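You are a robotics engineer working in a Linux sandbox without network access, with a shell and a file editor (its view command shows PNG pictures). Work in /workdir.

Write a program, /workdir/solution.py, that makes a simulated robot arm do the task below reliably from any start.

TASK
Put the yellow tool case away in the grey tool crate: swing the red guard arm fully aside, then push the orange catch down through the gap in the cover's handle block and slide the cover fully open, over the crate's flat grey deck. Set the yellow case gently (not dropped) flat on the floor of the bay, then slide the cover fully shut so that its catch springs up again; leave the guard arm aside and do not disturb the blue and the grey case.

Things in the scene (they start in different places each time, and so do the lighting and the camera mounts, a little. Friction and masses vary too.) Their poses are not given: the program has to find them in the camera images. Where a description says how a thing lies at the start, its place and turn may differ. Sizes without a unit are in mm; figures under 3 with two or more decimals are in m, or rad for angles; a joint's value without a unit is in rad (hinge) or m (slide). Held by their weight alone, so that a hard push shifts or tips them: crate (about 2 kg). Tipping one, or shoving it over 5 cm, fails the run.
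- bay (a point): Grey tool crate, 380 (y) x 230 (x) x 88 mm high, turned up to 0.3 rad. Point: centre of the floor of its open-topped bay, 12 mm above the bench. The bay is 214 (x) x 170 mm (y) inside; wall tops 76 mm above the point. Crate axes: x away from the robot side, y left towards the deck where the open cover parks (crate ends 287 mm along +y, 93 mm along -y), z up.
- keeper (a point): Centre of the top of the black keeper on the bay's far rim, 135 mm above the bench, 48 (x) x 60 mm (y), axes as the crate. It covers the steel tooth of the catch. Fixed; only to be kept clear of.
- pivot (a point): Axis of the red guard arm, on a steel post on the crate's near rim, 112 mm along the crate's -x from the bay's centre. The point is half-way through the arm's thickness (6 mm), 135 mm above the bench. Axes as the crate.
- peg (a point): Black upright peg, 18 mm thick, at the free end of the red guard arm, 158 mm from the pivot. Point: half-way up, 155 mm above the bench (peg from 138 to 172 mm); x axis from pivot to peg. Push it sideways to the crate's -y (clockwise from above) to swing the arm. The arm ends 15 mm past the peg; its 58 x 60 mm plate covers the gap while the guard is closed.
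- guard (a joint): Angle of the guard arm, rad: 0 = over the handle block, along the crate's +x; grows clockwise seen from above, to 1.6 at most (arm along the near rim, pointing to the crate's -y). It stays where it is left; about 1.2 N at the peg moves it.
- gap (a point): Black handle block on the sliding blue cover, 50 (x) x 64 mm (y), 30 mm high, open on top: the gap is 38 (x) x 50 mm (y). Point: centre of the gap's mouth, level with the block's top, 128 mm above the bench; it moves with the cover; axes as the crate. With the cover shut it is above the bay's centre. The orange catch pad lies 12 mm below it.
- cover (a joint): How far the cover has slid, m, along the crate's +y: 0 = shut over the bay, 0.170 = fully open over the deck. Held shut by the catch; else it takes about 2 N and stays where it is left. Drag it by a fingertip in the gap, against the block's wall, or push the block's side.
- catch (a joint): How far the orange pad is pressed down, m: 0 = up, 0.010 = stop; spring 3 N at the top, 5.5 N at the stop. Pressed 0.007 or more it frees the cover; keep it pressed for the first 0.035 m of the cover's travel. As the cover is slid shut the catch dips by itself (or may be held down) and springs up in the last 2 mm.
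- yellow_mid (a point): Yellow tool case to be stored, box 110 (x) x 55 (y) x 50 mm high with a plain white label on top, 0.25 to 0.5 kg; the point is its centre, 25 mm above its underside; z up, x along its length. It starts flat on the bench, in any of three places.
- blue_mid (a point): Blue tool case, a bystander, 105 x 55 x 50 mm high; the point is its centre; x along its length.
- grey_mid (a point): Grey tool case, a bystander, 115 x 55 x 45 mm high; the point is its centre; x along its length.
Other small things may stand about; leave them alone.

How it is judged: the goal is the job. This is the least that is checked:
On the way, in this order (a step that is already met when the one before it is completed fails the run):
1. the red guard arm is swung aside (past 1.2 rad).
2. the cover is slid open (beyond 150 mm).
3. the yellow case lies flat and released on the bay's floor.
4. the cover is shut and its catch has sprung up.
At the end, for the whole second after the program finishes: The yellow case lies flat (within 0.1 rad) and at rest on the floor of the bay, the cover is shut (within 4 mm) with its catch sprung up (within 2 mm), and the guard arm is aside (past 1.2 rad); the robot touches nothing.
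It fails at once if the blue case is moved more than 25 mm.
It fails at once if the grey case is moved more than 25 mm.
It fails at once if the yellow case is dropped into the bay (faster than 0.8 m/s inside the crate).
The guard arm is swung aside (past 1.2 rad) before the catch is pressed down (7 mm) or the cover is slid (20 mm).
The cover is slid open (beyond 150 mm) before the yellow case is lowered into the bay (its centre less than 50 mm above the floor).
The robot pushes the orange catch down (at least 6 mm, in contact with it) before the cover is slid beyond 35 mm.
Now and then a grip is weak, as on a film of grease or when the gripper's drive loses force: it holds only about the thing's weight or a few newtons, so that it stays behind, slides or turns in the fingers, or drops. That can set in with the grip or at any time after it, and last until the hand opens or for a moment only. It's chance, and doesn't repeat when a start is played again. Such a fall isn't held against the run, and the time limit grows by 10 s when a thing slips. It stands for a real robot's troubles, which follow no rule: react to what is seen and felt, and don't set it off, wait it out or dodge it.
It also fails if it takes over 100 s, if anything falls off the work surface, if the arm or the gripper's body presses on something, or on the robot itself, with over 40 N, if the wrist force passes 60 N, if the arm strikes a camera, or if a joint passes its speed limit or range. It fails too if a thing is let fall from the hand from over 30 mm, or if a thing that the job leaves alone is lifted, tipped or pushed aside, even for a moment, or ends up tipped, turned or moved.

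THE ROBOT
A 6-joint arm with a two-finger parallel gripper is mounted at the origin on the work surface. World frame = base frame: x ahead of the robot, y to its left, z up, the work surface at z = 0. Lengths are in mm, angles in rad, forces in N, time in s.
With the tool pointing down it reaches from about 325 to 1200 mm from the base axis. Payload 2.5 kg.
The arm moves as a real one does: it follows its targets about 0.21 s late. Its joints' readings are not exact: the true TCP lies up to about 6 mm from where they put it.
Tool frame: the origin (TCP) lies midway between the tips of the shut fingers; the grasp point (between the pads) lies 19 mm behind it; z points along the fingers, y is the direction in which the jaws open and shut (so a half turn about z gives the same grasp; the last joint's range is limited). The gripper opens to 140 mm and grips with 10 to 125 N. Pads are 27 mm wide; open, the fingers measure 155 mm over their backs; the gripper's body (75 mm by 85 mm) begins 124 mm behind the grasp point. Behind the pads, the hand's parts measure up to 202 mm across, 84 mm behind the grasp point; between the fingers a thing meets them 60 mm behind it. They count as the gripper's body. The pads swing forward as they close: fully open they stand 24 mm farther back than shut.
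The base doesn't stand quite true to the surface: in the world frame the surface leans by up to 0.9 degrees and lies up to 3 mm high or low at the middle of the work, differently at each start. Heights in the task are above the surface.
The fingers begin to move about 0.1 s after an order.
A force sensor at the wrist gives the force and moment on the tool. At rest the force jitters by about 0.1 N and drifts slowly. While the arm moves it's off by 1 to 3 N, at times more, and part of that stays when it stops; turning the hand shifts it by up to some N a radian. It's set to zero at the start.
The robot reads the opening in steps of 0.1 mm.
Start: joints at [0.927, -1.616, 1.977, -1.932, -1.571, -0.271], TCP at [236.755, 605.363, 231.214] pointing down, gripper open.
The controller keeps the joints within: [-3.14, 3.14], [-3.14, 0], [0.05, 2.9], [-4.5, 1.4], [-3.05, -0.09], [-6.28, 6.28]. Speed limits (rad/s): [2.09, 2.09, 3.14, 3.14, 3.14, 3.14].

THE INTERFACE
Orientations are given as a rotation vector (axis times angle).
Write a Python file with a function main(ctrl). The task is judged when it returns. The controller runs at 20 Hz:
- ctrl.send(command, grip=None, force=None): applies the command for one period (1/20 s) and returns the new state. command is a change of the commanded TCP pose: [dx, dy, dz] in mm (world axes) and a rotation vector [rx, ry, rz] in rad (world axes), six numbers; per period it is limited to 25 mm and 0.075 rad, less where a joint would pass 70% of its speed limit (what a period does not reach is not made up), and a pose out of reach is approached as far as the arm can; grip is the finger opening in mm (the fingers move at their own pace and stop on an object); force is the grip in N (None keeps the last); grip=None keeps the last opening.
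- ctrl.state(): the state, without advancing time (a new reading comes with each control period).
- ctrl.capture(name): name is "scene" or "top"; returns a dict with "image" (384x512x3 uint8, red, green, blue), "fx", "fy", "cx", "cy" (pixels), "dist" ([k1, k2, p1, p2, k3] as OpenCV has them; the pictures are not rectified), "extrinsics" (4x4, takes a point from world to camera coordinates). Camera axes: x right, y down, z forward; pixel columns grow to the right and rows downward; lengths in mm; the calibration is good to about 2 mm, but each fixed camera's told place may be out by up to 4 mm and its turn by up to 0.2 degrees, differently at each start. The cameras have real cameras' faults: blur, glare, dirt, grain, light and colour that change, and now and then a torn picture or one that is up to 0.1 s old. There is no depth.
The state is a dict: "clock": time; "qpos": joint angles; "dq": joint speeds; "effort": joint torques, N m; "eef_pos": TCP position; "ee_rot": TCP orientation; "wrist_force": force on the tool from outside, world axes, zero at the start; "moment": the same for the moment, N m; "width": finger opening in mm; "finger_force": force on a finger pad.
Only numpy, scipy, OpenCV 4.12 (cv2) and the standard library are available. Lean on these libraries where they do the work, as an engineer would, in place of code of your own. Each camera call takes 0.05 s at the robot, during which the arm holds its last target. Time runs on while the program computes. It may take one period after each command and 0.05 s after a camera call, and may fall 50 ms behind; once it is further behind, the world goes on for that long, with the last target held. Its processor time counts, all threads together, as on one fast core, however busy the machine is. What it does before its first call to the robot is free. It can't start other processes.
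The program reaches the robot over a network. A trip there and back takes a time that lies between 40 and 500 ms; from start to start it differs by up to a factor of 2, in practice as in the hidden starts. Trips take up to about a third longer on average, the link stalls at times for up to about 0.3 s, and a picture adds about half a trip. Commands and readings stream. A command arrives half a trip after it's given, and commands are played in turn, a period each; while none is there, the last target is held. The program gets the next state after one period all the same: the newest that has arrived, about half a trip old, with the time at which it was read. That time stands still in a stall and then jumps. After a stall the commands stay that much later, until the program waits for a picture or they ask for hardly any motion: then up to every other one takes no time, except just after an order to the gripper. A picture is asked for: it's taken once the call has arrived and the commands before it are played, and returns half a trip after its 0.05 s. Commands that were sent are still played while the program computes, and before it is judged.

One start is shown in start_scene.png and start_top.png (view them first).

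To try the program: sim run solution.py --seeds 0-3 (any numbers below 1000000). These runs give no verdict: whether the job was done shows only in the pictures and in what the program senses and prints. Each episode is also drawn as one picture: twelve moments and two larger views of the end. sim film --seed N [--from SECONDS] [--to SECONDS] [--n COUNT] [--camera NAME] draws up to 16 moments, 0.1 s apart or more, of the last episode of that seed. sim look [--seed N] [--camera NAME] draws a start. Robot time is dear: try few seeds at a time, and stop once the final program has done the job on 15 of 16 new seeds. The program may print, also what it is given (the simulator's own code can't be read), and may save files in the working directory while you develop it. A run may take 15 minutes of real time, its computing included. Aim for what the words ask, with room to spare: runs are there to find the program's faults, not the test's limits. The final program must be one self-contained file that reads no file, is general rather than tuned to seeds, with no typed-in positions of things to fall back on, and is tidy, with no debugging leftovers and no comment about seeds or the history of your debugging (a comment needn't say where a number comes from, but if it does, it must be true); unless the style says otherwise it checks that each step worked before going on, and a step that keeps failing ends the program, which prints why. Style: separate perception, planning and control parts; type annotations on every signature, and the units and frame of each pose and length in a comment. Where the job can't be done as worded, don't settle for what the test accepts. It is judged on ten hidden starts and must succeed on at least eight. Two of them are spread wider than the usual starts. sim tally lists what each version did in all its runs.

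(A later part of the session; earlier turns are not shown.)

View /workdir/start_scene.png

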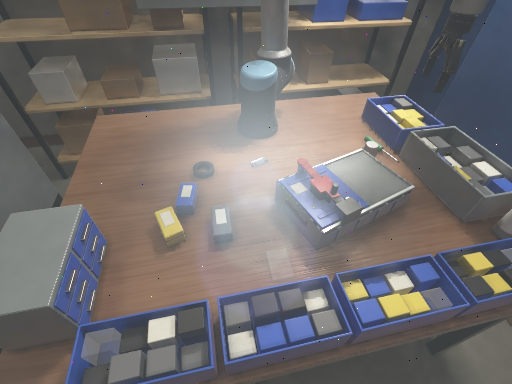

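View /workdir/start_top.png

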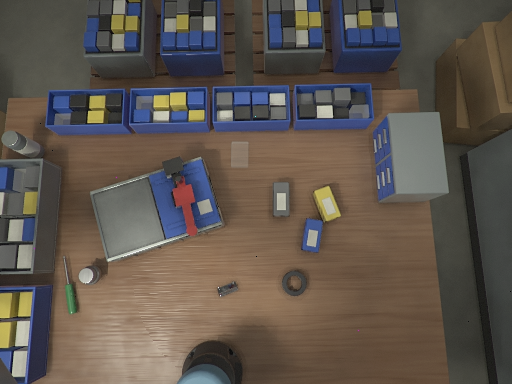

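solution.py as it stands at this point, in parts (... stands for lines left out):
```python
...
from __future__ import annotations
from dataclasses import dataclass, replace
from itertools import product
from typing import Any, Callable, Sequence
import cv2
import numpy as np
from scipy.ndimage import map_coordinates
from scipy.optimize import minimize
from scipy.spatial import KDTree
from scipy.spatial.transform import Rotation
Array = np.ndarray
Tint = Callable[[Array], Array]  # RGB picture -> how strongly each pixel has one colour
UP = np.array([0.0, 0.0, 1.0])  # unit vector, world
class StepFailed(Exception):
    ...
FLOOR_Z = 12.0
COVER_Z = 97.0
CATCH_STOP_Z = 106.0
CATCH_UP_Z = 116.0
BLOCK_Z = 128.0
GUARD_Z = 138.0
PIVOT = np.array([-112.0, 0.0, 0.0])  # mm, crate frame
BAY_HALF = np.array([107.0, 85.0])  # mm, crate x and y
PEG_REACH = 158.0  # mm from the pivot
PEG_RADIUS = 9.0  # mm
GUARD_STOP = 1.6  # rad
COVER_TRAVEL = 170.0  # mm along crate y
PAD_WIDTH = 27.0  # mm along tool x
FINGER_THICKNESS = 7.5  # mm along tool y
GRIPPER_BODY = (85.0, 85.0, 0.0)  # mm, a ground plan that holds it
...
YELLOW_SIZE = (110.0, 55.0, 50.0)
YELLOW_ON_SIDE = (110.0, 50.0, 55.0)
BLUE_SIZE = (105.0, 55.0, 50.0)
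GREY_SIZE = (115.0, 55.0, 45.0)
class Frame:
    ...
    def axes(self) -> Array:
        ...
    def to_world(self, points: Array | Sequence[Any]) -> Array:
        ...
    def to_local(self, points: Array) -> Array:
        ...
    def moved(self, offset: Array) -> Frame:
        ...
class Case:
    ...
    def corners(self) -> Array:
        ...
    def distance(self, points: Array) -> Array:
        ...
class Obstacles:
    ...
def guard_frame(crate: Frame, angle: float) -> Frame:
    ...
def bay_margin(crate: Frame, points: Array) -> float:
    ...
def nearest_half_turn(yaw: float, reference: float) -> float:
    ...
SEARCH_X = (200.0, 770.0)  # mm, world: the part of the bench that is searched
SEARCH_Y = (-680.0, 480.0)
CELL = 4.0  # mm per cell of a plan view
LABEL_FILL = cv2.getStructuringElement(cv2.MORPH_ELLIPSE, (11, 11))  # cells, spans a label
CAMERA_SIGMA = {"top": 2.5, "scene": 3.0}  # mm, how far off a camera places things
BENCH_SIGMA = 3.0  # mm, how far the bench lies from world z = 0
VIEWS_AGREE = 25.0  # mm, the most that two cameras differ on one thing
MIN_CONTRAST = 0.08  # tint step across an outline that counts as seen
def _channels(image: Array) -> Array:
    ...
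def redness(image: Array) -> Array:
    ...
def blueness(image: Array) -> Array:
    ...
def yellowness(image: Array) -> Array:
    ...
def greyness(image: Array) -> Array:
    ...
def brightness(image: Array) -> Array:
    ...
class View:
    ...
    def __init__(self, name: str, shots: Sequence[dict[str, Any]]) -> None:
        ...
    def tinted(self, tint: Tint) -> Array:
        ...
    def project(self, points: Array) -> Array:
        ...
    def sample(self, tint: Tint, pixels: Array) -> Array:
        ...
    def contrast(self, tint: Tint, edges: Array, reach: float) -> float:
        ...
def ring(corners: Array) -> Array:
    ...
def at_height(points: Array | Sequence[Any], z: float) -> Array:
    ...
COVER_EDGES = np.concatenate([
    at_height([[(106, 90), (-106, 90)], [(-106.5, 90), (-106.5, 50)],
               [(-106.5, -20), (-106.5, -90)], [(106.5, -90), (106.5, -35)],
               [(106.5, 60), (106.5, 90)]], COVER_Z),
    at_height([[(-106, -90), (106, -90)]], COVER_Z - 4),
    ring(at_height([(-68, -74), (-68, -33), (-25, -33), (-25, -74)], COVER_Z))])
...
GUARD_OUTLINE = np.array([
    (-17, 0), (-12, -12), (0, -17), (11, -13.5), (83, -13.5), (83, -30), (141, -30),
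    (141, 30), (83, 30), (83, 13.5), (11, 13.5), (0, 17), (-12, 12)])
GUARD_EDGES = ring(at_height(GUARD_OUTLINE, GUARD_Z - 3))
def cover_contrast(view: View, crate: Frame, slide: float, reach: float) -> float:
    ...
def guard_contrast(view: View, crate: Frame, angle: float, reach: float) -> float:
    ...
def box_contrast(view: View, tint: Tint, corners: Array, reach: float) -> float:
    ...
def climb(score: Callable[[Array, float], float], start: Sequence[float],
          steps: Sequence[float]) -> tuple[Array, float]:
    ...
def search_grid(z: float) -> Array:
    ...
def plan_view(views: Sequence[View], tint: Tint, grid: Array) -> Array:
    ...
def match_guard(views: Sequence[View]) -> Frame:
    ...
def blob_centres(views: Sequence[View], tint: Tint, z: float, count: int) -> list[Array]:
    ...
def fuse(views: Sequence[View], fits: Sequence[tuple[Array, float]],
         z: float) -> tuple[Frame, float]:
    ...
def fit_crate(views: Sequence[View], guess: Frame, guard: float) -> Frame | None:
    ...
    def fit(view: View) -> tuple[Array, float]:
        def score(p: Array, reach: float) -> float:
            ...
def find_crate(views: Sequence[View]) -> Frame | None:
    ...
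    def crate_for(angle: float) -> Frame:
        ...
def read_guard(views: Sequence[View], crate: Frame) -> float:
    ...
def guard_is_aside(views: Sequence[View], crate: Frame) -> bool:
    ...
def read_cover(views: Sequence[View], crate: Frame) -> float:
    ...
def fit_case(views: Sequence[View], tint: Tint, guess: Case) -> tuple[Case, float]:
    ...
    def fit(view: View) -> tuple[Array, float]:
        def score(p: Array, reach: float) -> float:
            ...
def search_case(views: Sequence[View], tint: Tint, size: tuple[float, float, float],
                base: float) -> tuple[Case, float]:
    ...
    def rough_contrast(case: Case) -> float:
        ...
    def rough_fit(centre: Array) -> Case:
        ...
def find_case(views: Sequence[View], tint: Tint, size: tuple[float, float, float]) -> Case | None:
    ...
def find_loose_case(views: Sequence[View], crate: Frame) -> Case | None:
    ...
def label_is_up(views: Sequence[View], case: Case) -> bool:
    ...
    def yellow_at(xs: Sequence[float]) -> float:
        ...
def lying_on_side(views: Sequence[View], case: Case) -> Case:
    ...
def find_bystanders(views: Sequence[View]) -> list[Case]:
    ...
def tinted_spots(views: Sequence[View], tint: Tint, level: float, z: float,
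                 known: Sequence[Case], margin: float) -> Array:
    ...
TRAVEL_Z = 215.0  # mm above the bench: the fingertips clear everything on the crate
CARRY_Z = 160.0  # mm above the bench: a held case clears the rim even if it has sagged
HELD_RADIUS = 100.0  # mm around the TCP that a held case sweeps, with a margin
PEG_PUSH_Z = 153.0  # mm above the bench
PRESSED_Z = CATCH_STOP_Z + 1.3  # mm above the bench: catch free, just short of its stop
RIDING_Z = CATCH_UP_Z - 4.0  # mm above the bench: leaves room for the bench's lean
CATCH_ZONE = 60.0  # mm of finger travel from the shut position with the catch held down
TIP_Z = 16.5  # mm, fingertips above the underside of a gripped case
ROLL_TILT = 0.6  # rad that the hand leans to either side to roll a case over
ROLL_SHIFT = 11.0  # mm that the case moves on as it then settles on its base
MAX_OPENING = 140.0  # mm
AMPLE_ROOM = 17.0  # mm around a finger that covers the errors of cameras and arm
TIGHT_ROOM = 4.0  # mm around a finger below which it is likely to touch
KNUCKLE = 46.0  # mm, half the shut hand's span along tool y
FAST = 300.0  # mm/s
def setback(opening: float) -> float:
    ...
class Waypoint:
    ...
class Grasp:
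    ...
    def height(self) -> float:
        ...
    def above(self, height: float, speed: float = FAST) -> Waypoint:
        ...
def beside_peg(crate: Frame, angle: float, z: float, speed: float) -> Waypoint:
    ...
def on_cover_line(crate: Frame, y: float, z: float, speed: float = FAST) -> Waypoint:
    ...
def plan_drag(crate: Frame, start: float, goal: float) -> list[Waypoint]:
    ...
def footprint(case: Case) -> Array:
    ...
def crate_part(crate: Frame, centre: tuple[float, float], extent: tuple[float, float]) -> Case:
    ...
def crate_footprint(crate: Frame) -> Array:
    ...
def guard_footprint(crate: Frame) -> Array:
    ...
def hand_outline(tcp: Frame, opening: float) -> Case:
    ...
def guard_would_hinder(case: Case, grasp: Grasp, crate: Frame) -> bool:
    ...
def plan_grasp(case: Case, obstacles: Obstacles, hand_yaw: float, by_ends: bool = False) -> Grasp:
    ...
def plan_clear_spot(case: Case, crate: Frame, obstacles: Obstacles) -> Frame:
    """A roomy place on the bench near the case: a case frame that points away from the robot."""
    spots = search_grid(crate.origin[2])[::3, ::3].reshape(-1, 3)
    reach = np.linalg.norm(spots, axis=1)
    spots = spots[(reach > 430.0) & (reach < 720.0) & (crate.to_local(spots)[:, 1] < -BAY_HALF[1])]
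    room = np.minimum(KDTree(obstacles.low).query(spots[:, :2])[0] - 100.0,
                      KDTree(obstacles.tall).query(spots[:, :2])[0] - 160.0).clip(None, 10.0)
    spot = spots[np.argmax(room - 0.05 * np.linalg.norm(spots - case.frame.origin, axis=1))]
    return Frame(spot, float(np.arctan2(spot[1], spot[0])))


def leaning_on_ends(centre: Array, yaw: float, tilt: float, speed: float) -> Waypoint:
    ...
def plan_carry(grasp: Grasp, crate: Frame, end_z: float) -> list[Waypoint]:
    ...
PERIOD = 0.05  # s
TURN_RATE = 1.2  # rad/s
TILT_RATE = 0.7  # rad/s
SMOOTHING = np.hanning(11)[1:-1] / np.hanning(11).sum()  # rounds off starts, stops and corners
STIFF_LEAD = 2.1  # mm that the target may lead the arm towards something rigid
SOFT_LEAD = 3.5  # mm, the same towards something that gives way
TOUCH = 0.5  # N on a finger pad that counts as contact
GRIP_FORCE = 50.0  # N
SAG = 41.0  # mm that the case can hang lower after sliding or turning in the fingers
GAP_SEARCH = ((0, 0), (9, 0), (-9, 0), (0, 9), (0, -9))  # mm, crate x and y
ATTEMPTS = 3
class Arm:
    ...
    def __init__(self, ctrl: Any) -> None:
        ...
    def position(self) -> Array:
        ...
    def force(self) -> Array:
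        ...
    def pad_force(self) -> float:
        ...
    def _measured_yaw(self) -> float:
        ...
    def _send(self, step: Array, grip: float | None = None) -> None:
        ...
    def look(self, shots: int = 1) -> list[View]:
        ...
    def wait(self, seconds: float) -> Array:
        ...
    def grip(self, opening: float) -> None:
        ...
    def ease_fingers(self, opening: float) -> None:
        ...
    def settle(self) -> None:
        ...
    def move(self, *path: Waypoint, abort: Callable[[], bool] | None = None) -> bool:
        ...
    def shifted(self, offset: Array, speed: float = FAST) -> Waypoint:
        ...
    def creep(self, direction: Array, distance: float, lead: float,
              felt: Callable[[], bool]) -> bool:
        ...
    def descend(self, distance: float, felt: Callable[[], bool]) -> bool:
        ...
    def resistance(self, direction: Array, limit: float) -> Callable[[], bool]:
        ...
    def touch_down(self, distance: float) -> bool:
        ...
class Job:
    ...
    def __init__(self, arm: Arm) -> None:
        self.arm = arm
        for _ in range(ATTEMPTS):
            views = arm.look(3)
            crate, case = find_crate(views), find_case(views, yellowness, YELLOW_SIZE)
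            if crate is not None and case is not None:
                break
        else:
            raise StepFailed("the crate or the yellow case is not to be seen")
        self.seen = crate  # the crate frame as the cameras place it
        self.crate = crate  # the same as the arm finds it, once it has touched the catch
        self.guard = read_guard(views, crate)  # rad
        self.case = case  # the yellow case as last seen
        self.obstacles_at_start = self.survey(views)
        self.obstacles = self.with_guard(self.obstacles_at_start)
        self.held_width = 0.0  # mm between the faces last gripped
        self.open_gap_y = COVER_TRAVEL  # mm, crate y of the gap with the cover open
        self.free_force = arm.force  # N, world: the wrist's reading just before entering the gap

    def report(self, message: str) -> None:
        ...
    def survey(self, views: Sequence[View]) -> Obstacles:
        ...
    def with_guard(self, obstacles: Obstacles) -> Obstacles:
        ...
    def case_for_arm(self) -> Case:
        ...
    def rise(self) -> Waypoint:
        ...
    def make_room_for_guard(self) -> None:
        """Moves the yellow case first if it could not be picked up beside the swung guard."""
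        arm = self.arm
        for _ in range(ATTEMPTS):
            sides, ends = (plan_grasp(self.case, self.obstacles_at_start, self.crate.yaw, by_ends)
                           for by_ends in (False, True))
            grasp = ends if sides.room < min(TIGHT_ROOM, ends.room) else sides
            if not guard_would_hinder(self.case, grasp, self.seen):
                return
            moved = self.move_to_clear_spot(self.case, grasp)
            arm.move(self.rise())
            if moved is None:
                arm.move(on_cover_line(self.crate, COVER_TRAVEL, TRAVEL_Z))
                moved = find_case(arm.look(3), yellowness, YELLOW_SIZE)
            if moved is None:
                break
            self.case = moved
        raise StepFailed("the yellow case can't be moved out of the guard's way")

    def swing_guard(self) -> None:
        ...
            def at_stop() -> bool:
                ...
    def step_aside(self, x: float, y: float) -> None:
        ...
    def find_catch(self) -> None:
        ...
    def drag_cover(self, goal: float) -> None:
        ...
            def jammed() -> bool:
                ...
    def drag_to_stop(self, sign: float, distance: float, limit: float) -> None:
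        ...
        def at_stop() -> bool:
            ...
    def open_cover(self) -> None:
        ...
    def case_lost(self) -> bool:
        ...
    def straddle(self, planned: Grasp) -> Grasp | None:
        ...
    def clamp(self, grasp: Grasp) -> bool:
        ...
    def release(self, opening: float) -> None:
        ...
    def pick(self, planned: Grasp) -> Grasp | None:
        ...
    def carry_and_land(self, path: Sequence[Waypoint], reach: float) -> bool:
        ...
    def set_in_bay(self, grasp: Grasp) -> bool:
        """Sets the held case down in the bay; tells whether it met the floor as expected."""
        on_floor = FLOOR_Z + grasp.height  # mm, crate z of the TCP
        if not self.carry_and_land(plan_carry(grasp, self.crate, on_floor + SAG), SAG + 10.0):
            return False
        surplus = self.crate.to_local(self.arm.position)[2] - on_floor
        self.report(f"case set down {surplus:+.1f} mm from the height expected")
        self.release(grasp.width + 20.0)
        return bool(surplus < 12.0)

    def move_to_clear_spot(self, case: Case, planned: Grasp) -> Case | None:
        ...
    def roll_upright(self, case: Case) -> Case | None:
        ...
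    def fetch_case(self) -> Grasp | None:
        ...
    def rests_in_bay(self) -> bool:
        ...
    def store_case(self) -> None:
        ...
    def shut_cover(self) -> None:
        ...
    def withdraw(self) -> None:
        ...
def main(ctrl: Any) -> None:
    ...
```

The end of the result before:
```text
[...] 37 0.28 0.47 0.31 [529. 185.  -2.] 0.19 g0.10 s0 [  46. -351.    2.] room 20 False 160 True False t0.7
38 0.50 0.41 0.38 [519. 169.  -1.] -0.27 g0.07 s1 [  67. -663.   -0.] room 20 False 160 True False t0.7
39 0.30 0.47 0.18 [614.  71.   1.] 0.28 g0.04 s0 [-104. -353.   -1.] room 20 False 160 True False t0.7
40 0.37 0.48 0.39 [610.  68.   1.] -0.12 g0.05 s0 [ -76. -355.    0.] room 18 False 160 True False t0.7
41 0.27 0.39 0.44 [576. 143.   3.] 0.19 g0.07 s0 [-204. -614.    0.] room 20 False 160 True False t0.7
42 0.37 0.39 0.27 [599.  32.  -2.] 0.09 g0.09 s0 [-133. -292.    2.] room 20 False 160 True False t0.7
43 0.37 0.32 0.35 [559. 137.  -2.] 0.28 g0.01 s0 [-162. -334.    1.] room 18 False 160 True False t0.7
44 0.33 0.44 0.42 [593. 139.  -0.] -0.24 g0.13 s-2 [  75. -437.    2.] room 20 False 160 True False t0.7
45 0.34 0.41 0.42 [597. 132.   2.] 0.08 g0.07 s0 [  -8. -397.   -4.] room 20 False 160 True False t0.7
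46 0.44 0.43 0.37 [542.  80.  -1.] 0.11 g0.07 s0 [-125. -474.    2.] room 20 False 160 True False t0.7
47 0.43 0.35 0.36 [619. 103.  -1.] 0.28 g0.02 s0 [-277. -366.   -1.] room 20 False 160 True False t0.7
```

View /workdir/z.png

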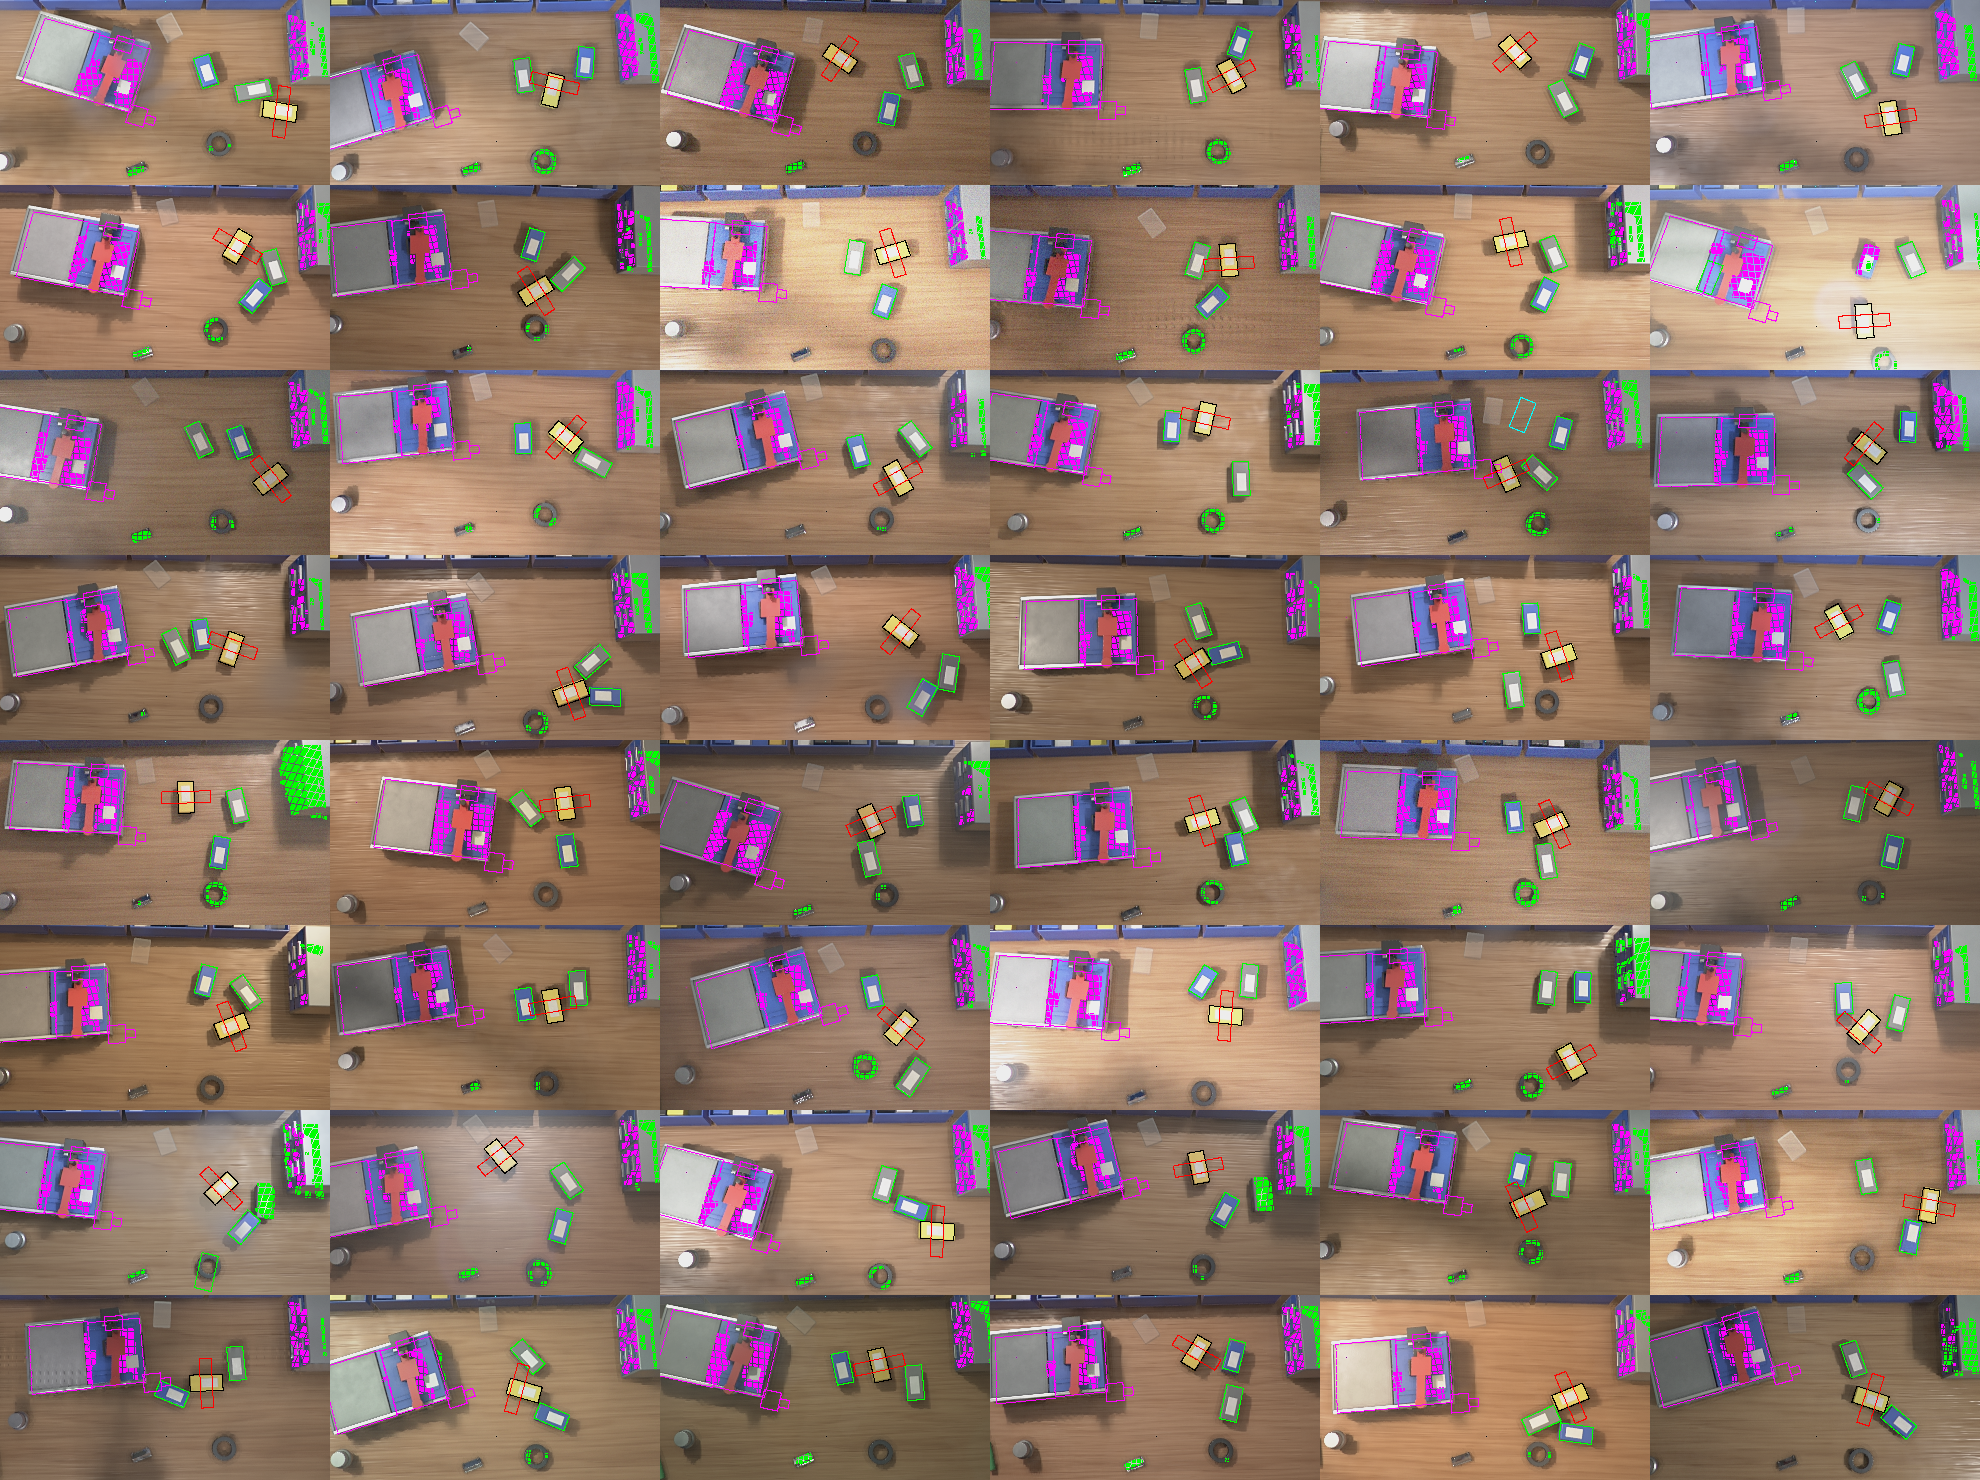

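```bash
cd /workdir; python3 - <<'E'
s=open('solution.py').read()
a="    spots = search_grid(crate.origin[2])[::3, ::3].reshape(-1, 3)\n"
assert a in s
s=s.replace(a,"    border = int(110.0 / CELL)  # what stands beyond the searched area is unknown\n    spots = search_grid(crate.origin[2])[border:-border:3, border:-border:3].reshape(-1, 3)\n")
open('solution.py','w').write(s)
import pickle,glob,numpy as np,solution as S
for f in sorted(glob.glob('logs/*'))[1:]:
    I=pickle.load(open(f,'rb'))['img'];n=3 if I[11][0]=='top' else 1
    c=S.find_crate([S.View('top',[i[2] for i in I[:3]]),S.View('scene',[i[2] for i in I[3:6]])])
    V=[S.View('top',[i[2] for i in I[10:10+n]]),S.View('scene',[i[2] for i in I[10+n:10+2*n]])]
    y=S.find_loose_case(V,c);print(f,c.to_local(y.frame.origin).round(),round(y.frame.yaw-c.yaw,2),S.label_is_up(V[:1],y),S.guard_is_aside(V,c))
E
awk 'length>100{print FNR}' solution.py; sim run solution.py --seeds 100
```

```text
logs/5150393261.pkl [-6.  0. 12.] 3.17 True True
logs/5150891656.pkl [-5.  6. 12.] 3.14 True True
logs/5151720464.pkl [-5.  6. 12.] 3.14 True True
logs/5180080213.pkl [-134. -489.    2.] 2.62 True True
logs/5465188400.pkl [  18. -111.    1.] 3.08 False True
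logs/5477764326.pkl [  5. -49.  12.] 3.05 True True
logs/5480691073.pkl [-27. -35.  12.] 3.13 True True
logs/5497110206.pkl [  23. -339.    1.] 3.06 True True
logs/6642824592.pkl [-5.  2. 12.] 3.15 True True
logs/6645902902.pkl [ 4.  9. 12.] 3.22 True True
logs/7075786600.pkl [  25. -330.    1.] 0.07 True True
seed 100: ran (87.17 s, 1.53 s of it while the program computed)
  peaks (forces smoothed over 0.04 s; joint_speed as a share of its limit): {'wrist_N': 24.44, 'joint_speed': 0.46}
  printed:
     14.1 s  gripped 54.6 mm with 13 N
     15.5 s  gripped 53.4 mm with 52 N
     18.3 s  the case slipped from the fingers
     31.5 s  guard at 1.63 rad
     41.6 s  catch felt -4.6 mm from the height seen
     48.7 s  cover at 171 mm
     55.5 s  gripped 53.4 mm with 52 N
     68.0 s  case set down +1.6 mm from the height expected
     71.4 s  case seen upright at (-8, -2, 12) mm in the crate frame
     83.6 s  catch felt -0.0 mm down
     85.1 s  cover at 0 mm, guard at 1.61 rad
    Done.
seed 100 drawn, picture: /workdir/pics/film_70_100.png
1 run
```

View /workdir/pics/film_70_100.png

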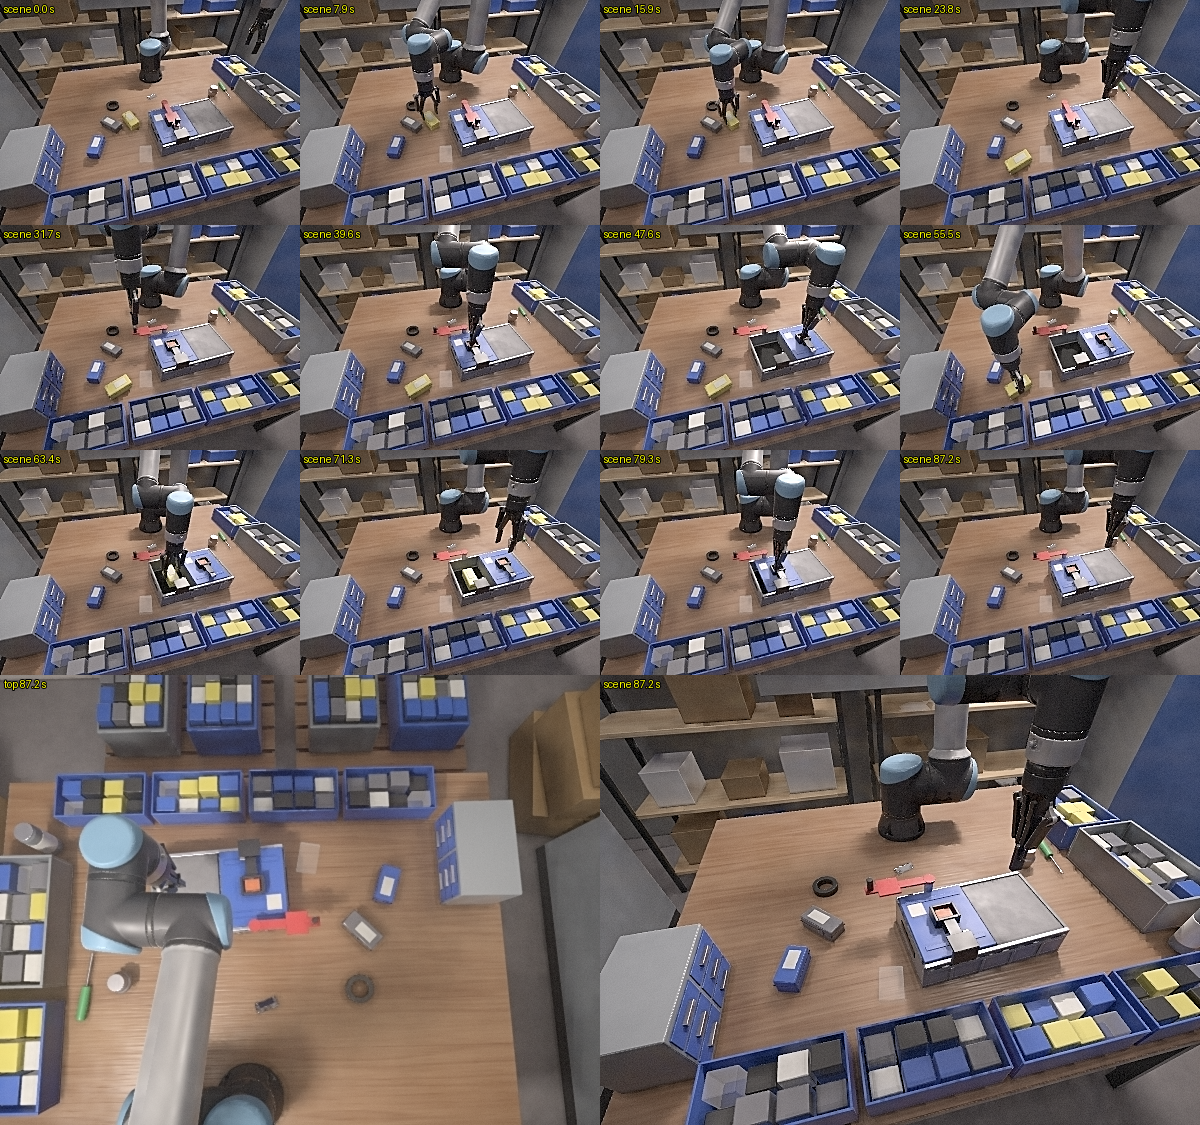

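```bash
cd /workdir; python3 - <<'E'
s=open('solution.py').read()
def rep(a,b):
    global s
    assert s.count(a)==1,(s.count(a),a); s=s.replace(a,b)
rep('''                moved = find_case(arm.look(3), yellowness, YELLOW_SIZE)
            if moved is None:
                break
''','''                views = arm.look(3)
                moved = find_case(views, yellowness, YELLOW_SIZE)
                if moved is None:
                    break
                if not label_is_up(views, moved):
                    moved = lying_on_side(views, moved)
''')
rep('''        self.release(grasp.width + 20.0)
        return bool(surplus < 12.0)''','''        right_way_up = self.arm.state["width"] > YELLOW_ON_SIDE[1] + 1.0
        self.release(grasp.width + 20.0)
        return bool(surplus < 12.0 and right_way_up)''')
open('solution.py','w').write(s)
import ast,re
t=ast.parse(s)
for n in ast.walk(t):
    if isinstance(n,ast.FunctionDef):
        if n.returns is None or any(a.annotation is None and a.arg!='self' for a in n.args.args): print('unannotated',n.name)
        if len(re.findall(r'\b'+n.name+r'\b',s))<2: print('unused',n.name)
for n in re.findall(r'^([A-Z_]+) =',s,re.M):
    if len(re.findall(r'\b'+n+r'\b',s))<2: print('unused',n)
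E
sim run solution.py --seeds 200-207 | grep -v drawn | sed 's/peaks (.*limit)//'
```

```text
unused main
seed 200: ran (66.38 s, 1.3 s of it while the program computed)
  : {'wrist_N': 23.8, 'joint_speed': 0.45}
  printed:
     10.6 s  guard at 1.61 rad
     20.1 s  catch felt -1.4 mm from the height seen
     26.9 s  cover at 171 mm
     34.5 s  gripped 53.5 mm with 52 N
     47.4 s  case set down +0.9 mm from the height expected
     50.8 s  case seen upright at (-10, 0, 12) mm in the crate frame
     62.9 s  catch felt -0.1 mm down
     64.4 s  cover at 0 mm, guard at 1.63 rad
    Done.
seed 201: ran (65.39 s, 1.23 s of it while the program computed)
  : {'wrist_N': 26.9, 'joint_speed': 0.55}
  printed:
     11.2 s  guard at 1.61 rad
     20.3 s  catch felt -3.4 mm from the height seen
     27.3 s  cover at 170 mm
     34.6 s  gripped 53.4 mm with 51 N
     46.9 s  case set down +5.0 mm from the height expected
     50.2 s  case seen upright at (-7, 5, 12) mm in the crate frame
     62.0 s  catch felt 0.3 mm down
     63.5 s  cover at 0 mm, guard at 1.61 rad
    Done.
seed 202: ran (65.19 s, 1.35 s of it while the program computed)
  : {'wrist_N': 12.1, 'joint_speed': 0.54}
  printed:
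     10.9 s  guard at 1.60 rad
     19.4 s  catch felt -2.9 mm from the height seen
     26.3 s  cover at 170 mm
     33.9 s  gripped 54.6 mm with 15 N
     35.6 s  gripped 53.4 mm with 53 N
     47.1 s  case set down +3.1 mm from the height expected
     50.4 s  case seen upright at (-5, 3, 12) mm in the crate frame
     61.9 s  catch felt 0.0 mm down
     63.4 s  cover at 0 mm, guard at 1.60 rad
    Done.
seed 203: ran (66.46 s, 1.27 s of it while the program computed)
  : {'wrist_N': 27.45, 'joint_speed': 0.44}
  printed:
     10.8 s  guard at 1.60 rad
     20.1 s  catch felt -0.6 mm from the height seen
     27.1 s  cover at 169 mm
     34.1 s  gripped 53.5 mm with 52 N
     47.3 s  case set down +0.7 mm from the height expected
     50.6 s  case seen upright at (-2, 10, 12) mm in the crate frame
     63.1 s  catch felt -0.1 mm down
     64.6 s  cover at -1 mm, guard at 1.61 rad
    Done.
seed 204: ran (66.68 s, 1.36 s of it while the program computed)
  : {'wrist_N': 25.16, 'joint_speed': 0.51}
  printed:
     10.6 s  guard at 1.63 rad
     19.2 s  catch felt -2.4 mm from the height seen
     25.9 s  cover at 170 mm
     37.4 s  gripped 53.4 mm with 52 N
     49.1 s  case set down +3.9 mm from the height expected
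     52.4 s  case seen upright at (-4, -0, 12) mm in the crate frame
     63.4 s  catch felt -0.7 mm down
     64.9 s  cover at 0 mm, guard at 1.61 rad
    Done.
seed 205: ran (63.74 s, 1.27 s of it while the program computed)
  : {'wrist_N': 22.71, 'joint_speed': 0.45}
  printed:
     10.7 s  guard at 1.61 rad
     19.8 s  catch felt -5.1 mm from the height seen
     26.8 s  cover at 168 mm
     33.1 s  gripped 53.5 mm with 52 N
     45.2 s  case set down +0.8 mm from the height expected
     48.6 s  case seen upright at (0, 6, 12) mm in the crate frame
     60.4 s  catch felt -0.2 mm down
     61.9 s  cover at -1 mm, guard at 1.61 rad
    Done.
seed 206: ran (61.41 s, 1.27 s of it while the program computed)
  : {'wrist_N': 18.51, 'joint_speed': 0.45}
  printed:
     10.2 s  guard at 1.61 rad
     19.1 s  catch felt -4.5 mm from the height seen
     25.8 s  cover at 168 mm
     33.0 s  gripped 53.4 mm with 53 N
     43.6 s  case set down +6.3 mm from the height expected
     46.9 s  case seen upright at (-2, 3, 12) mm in the crate frame
     58.2 s  catch felt -0.1 mm down
     59.7 s  cover at -1 mm, guard at 1.61 rad
    Done.
seed 207: ran (62.43 s, 1.36 s of it while the program computed)
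  : {'wrist_N': 21.45, 'joint_speed': 0.45}
  printed:
      9.9 s  guard at 1.63 rad
     18.6 s  catch felt -2.1 mm from the height seen
     25.3 s  cover at 169 mm
     32.3 s  gripped 53.5 mm with 52 N
     44.1 s  case set down +0.9 mm from the height expected
     47.4 s  case seen upright at (-5, 5, 12) mm in the crate frame
     59.1 s  catch felt 0.0 mm down
     60.6 s  cover at -1 mm, guard at 1.60 rad
    Done.
8 run
```

```bash
cd /workdir; sim run solution.py --seeds 208-215 | grep -v drawn | sed 's/peaks (.*limit)//'; python3 - <<'E'
import cv2,glob,numpy as np
T=[]
for s in range(200,216):
    im=cv2.imread(glob.glob(f'pics/film_*_{s}.png')[0]);a=im[:225,:300];b=im[450:675,900:1200]
    T.append(cv2.resize(np.hstack([x[70:190,45:275] for x in (b,cv2.absdiff(a,b).clip(0,85)*3)]),None,fx=1.4,fy=1.4))
T+= [T[0]*0]*2
cv2.imwrite('z.png',np.vstack([np.hstack(T[i:i+3]) for i in range(0,18,3)]))
E
sim tally | tail -20
```

View /workdir/z.png

```text
seed 208: ran (67.28 s, 1.29 s of it while the program computed)
  : {'wrist_N': 21.63, 'joint_speed': 0.45}
  printed:
     11.0 s  guard at 1.61 rad
     20.6 s  catch felt -2.4 mm from the height seen
     27.7 s  cover at 173 mm
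     35.3 s  gripped 53.4 mm with 52 N
     48.5 s  case set down +1.1 mm from the height expected
     51.8 s  case seen upright at (-6, 2, 12) mm in the crate frame
     63.7 s  catch felt -0.1 mm down
     65.2 s  cover at 0 mm, guard at 1.61 rad
    Done.
seed 209: ran (66.3 s, 1.32 s of it while the program computed)
  : {'wrist_N': 21.01, 'joint_speed': 0.44}
  printed:
     10.9 s  guard at 1.64 rad
     20.6 s  catch felt -5.8 mm from the height seen
     27.2 s  cover at 172 mm
     34.2 s  gripped 53.7 mm with 51 N
     47.5 s  case set down -3.0 mm from the height expected
     50.8 s  case seen upright at (-8, -2, 12) mm in the crate frame
     62.8 s  catch felt -0.2 mm down
     64.3 s  cover at 0 mm, guard at 1.60 rad
    Done.
seed 210: ran (64.78 s, 1.37 s of it while the program computed)
  : {'wrist_N': 27.91, 'joint_speed': 0.45}
  printed:
     10.7 s  guard at 1.60 rad
     20.0 s  catch felt -5.9 mm from the height seen
     26.8 s  cover at 170 mm
     34.0 s  gripped 53.7 mm with 52 N
     46.2 s  case set down -2.4 mm from the height expected
     49.6 s  case seen upright at (-9, -4, 12) mm in the crate frame
     61.5 s  catch felt -0.0 mm down
     63.0 s  cover at 1 mm, guard at 1.61 rad
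    Done.
seed 211: ran (61.26 s, 1.27 s of it while the program computed)
  : {'wrist_N': 11.86, 'joint_speed': 0.46}
  printed:
     10.1 s  guard at 1.61 rad
     18.2 s  catch felt -1.3 mm from the height seen
     24.8 s  cover at 170 mm
     31.6 s  gripped 53.4 mm with 52 N
     43.5 s  case set down +2.6 mm from the height expected
     46.8 s  case seen upright at (-7, 1, 12) mm in the crate frame
     58.0 s  catch felt -0.0 mm down
     59.5 s  cover at 0 mm, guard at 1.61 rad
    Done.
seed 212: ran (67.74 s, 1.26 s of it while the program computed)
  : {'wrist_N': 22.36, 'joint_speed': 0.45}
  printed:
     11.0 s  guard at 1.61 rad
     20.6 s  catch felt -3.9 mm from the height seen
     28.7 s  cover at 170 mm
     35.8 s  gripped 53.5 mm with 52 N
     48.6 s  case set down -0.5 mm from the height expected
     52.0 s  case seen upright at (-3, 3, 12) mm in the crate frame
     64.3 s  catch felt -0.1 mm down
     65.8 s  cover at 2 mm, guard at 1.61 rad
    Done.
seed 213: ran (76.69 s, 2.16 s of it while the program computed)
  : {'wrist_N': 24.47, 'joint_speed': 0.45}
  printed:
     10.7 s  guard at 1.60 rad
     18.9 s  catch felt +1.8 mm from the height seen
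     25.8 s  cover at 169 mm
     32.9 s  gripped 53.4 mm with 52 N
     34.0 s  the case slipped from the fingers
     36.7 s  case seen upright at (42, -414, 2) mm in the crate frame
     45.7 s  gripped 53.4 mm with 52 N
     57.7 s  case set down +3.1 mm from the height expected
     61.0 s  case seen upright at (-6, 7, 12) mm in the crate frame
     73.3 s  catch felt 0.0 mm down
     74.8 s  cover at -1 mm, guard at 1.63 rad
    Done.
seed 214: ran (64.47 s, 1.3 s of it while the program computed)
  : {'wrist_N': 21.66, 'joint_speed': 0.44}
  printed:
     10.4 s  guard at 1.61 rad
     18.9 s  catch felt +1.2 mm from the height seen
     25.9 s  cover at 172 mm
     33.4 s  gripped 53.3 mm with 52 N
     45.9 s  case set down +3.7 mm from the height expected
     49.2 s  case seen upright at (-8, 2, 12) mm in the crate frame
     61.1 s  catch felt 0.1 mm down
     62.6 s  cover at 0 mm, guard at 1.61 rad
    Done.
seed 215: ran (66.51 s, 1.32 s of it while the program computed)
  : {'wrist_N': 12.87, 'joint_speed': 0.53}
  printed:
     10.9 s  guard at 1.60 rad
     20.2 s  catch felt -3.8 mm from the height seen
     27.0 s  cover at 171 mm
     35.0 s  gripped 53.5 mm with 52 N
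     47.9 s  case set down -1.2 mm from the height expected
     51.2 s  case seen upright at (-8, 4, 12) mm in the crate frame
     63.2 s  catch felt -0.0 mm down
     64.7 s  cover at 0 mm, guard at 1.60 rad
    Done.
8 run
version 1, probe.py: 2 runs, on seeds 0-1; peak wrist force 0 N, highest fall 0 mm, largest shift of a thing to be left alone 0 mm
version 2, probe.py: 46 runs, on seeds 2-15,20-50,100; peak wrist force 0 N, highest fall 0 mm, largest shift of a thing to be left alone 0 mm
version 3, dev.py: 1 runs, on seeds 2; peak wrist force 55 N, highest fall 0 mm, largest shift of a thing to be left alone 0 mm
version 4, dev.py: 4 runs, on seeds 0-3; peak wrist force 27 N, highest fall 0 mm, largest shift of a thing to be left alone 0 mm
version 5, dev_drop.py: 4 runs, on seeds 6-9; peak wrist force 20 N, highest fall 93 mm, largest shift of a thing to be left alone 2 mm
version 6, dev_drop.py: 2 runs, on seeds 7,9; peak wrist force 19 N, highest fall 0 mm, largest shift of a thing to be left alone 0 mm
version 7, dev_drop.py: 2 runs, on seeds 7,9; peak wrist force 33 N, highest fall 106 mm, largest shift of a thing to be left alone 3 mm
version 8, solution.py: 8 runs, on seeds 100-107; peak wrist force 28 N, highest fall 37 mm, largest shift of a thing to be left alone 0 mm
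version 9, solution.py: 1 runs, on seeds 100; peak wrist force 24 N, highest fall 133 mm, largest shift of a thing to be left alone 0 mm
version 10, solution.py as it stands: 16 runs, on seeds 200-215; peak wrist force 28 N, highest fall 0 mm, largest shift of a thing to be left alone 0 mm
```

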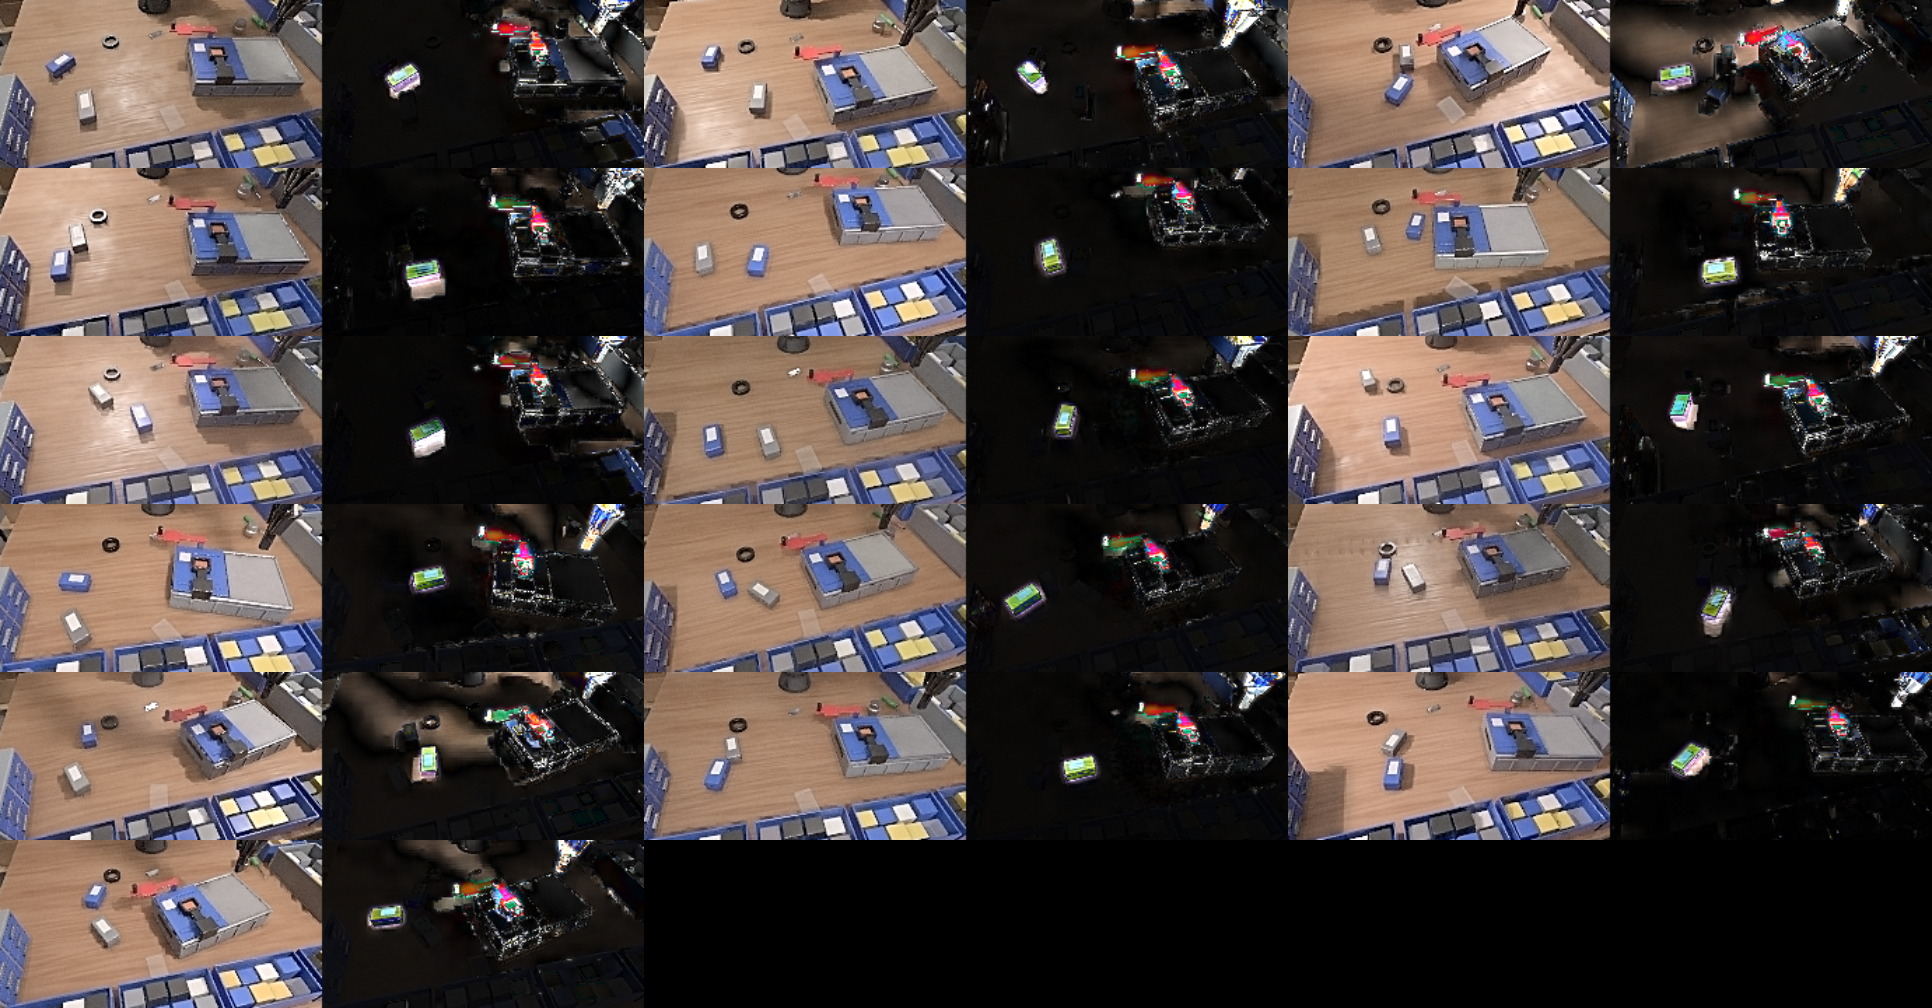

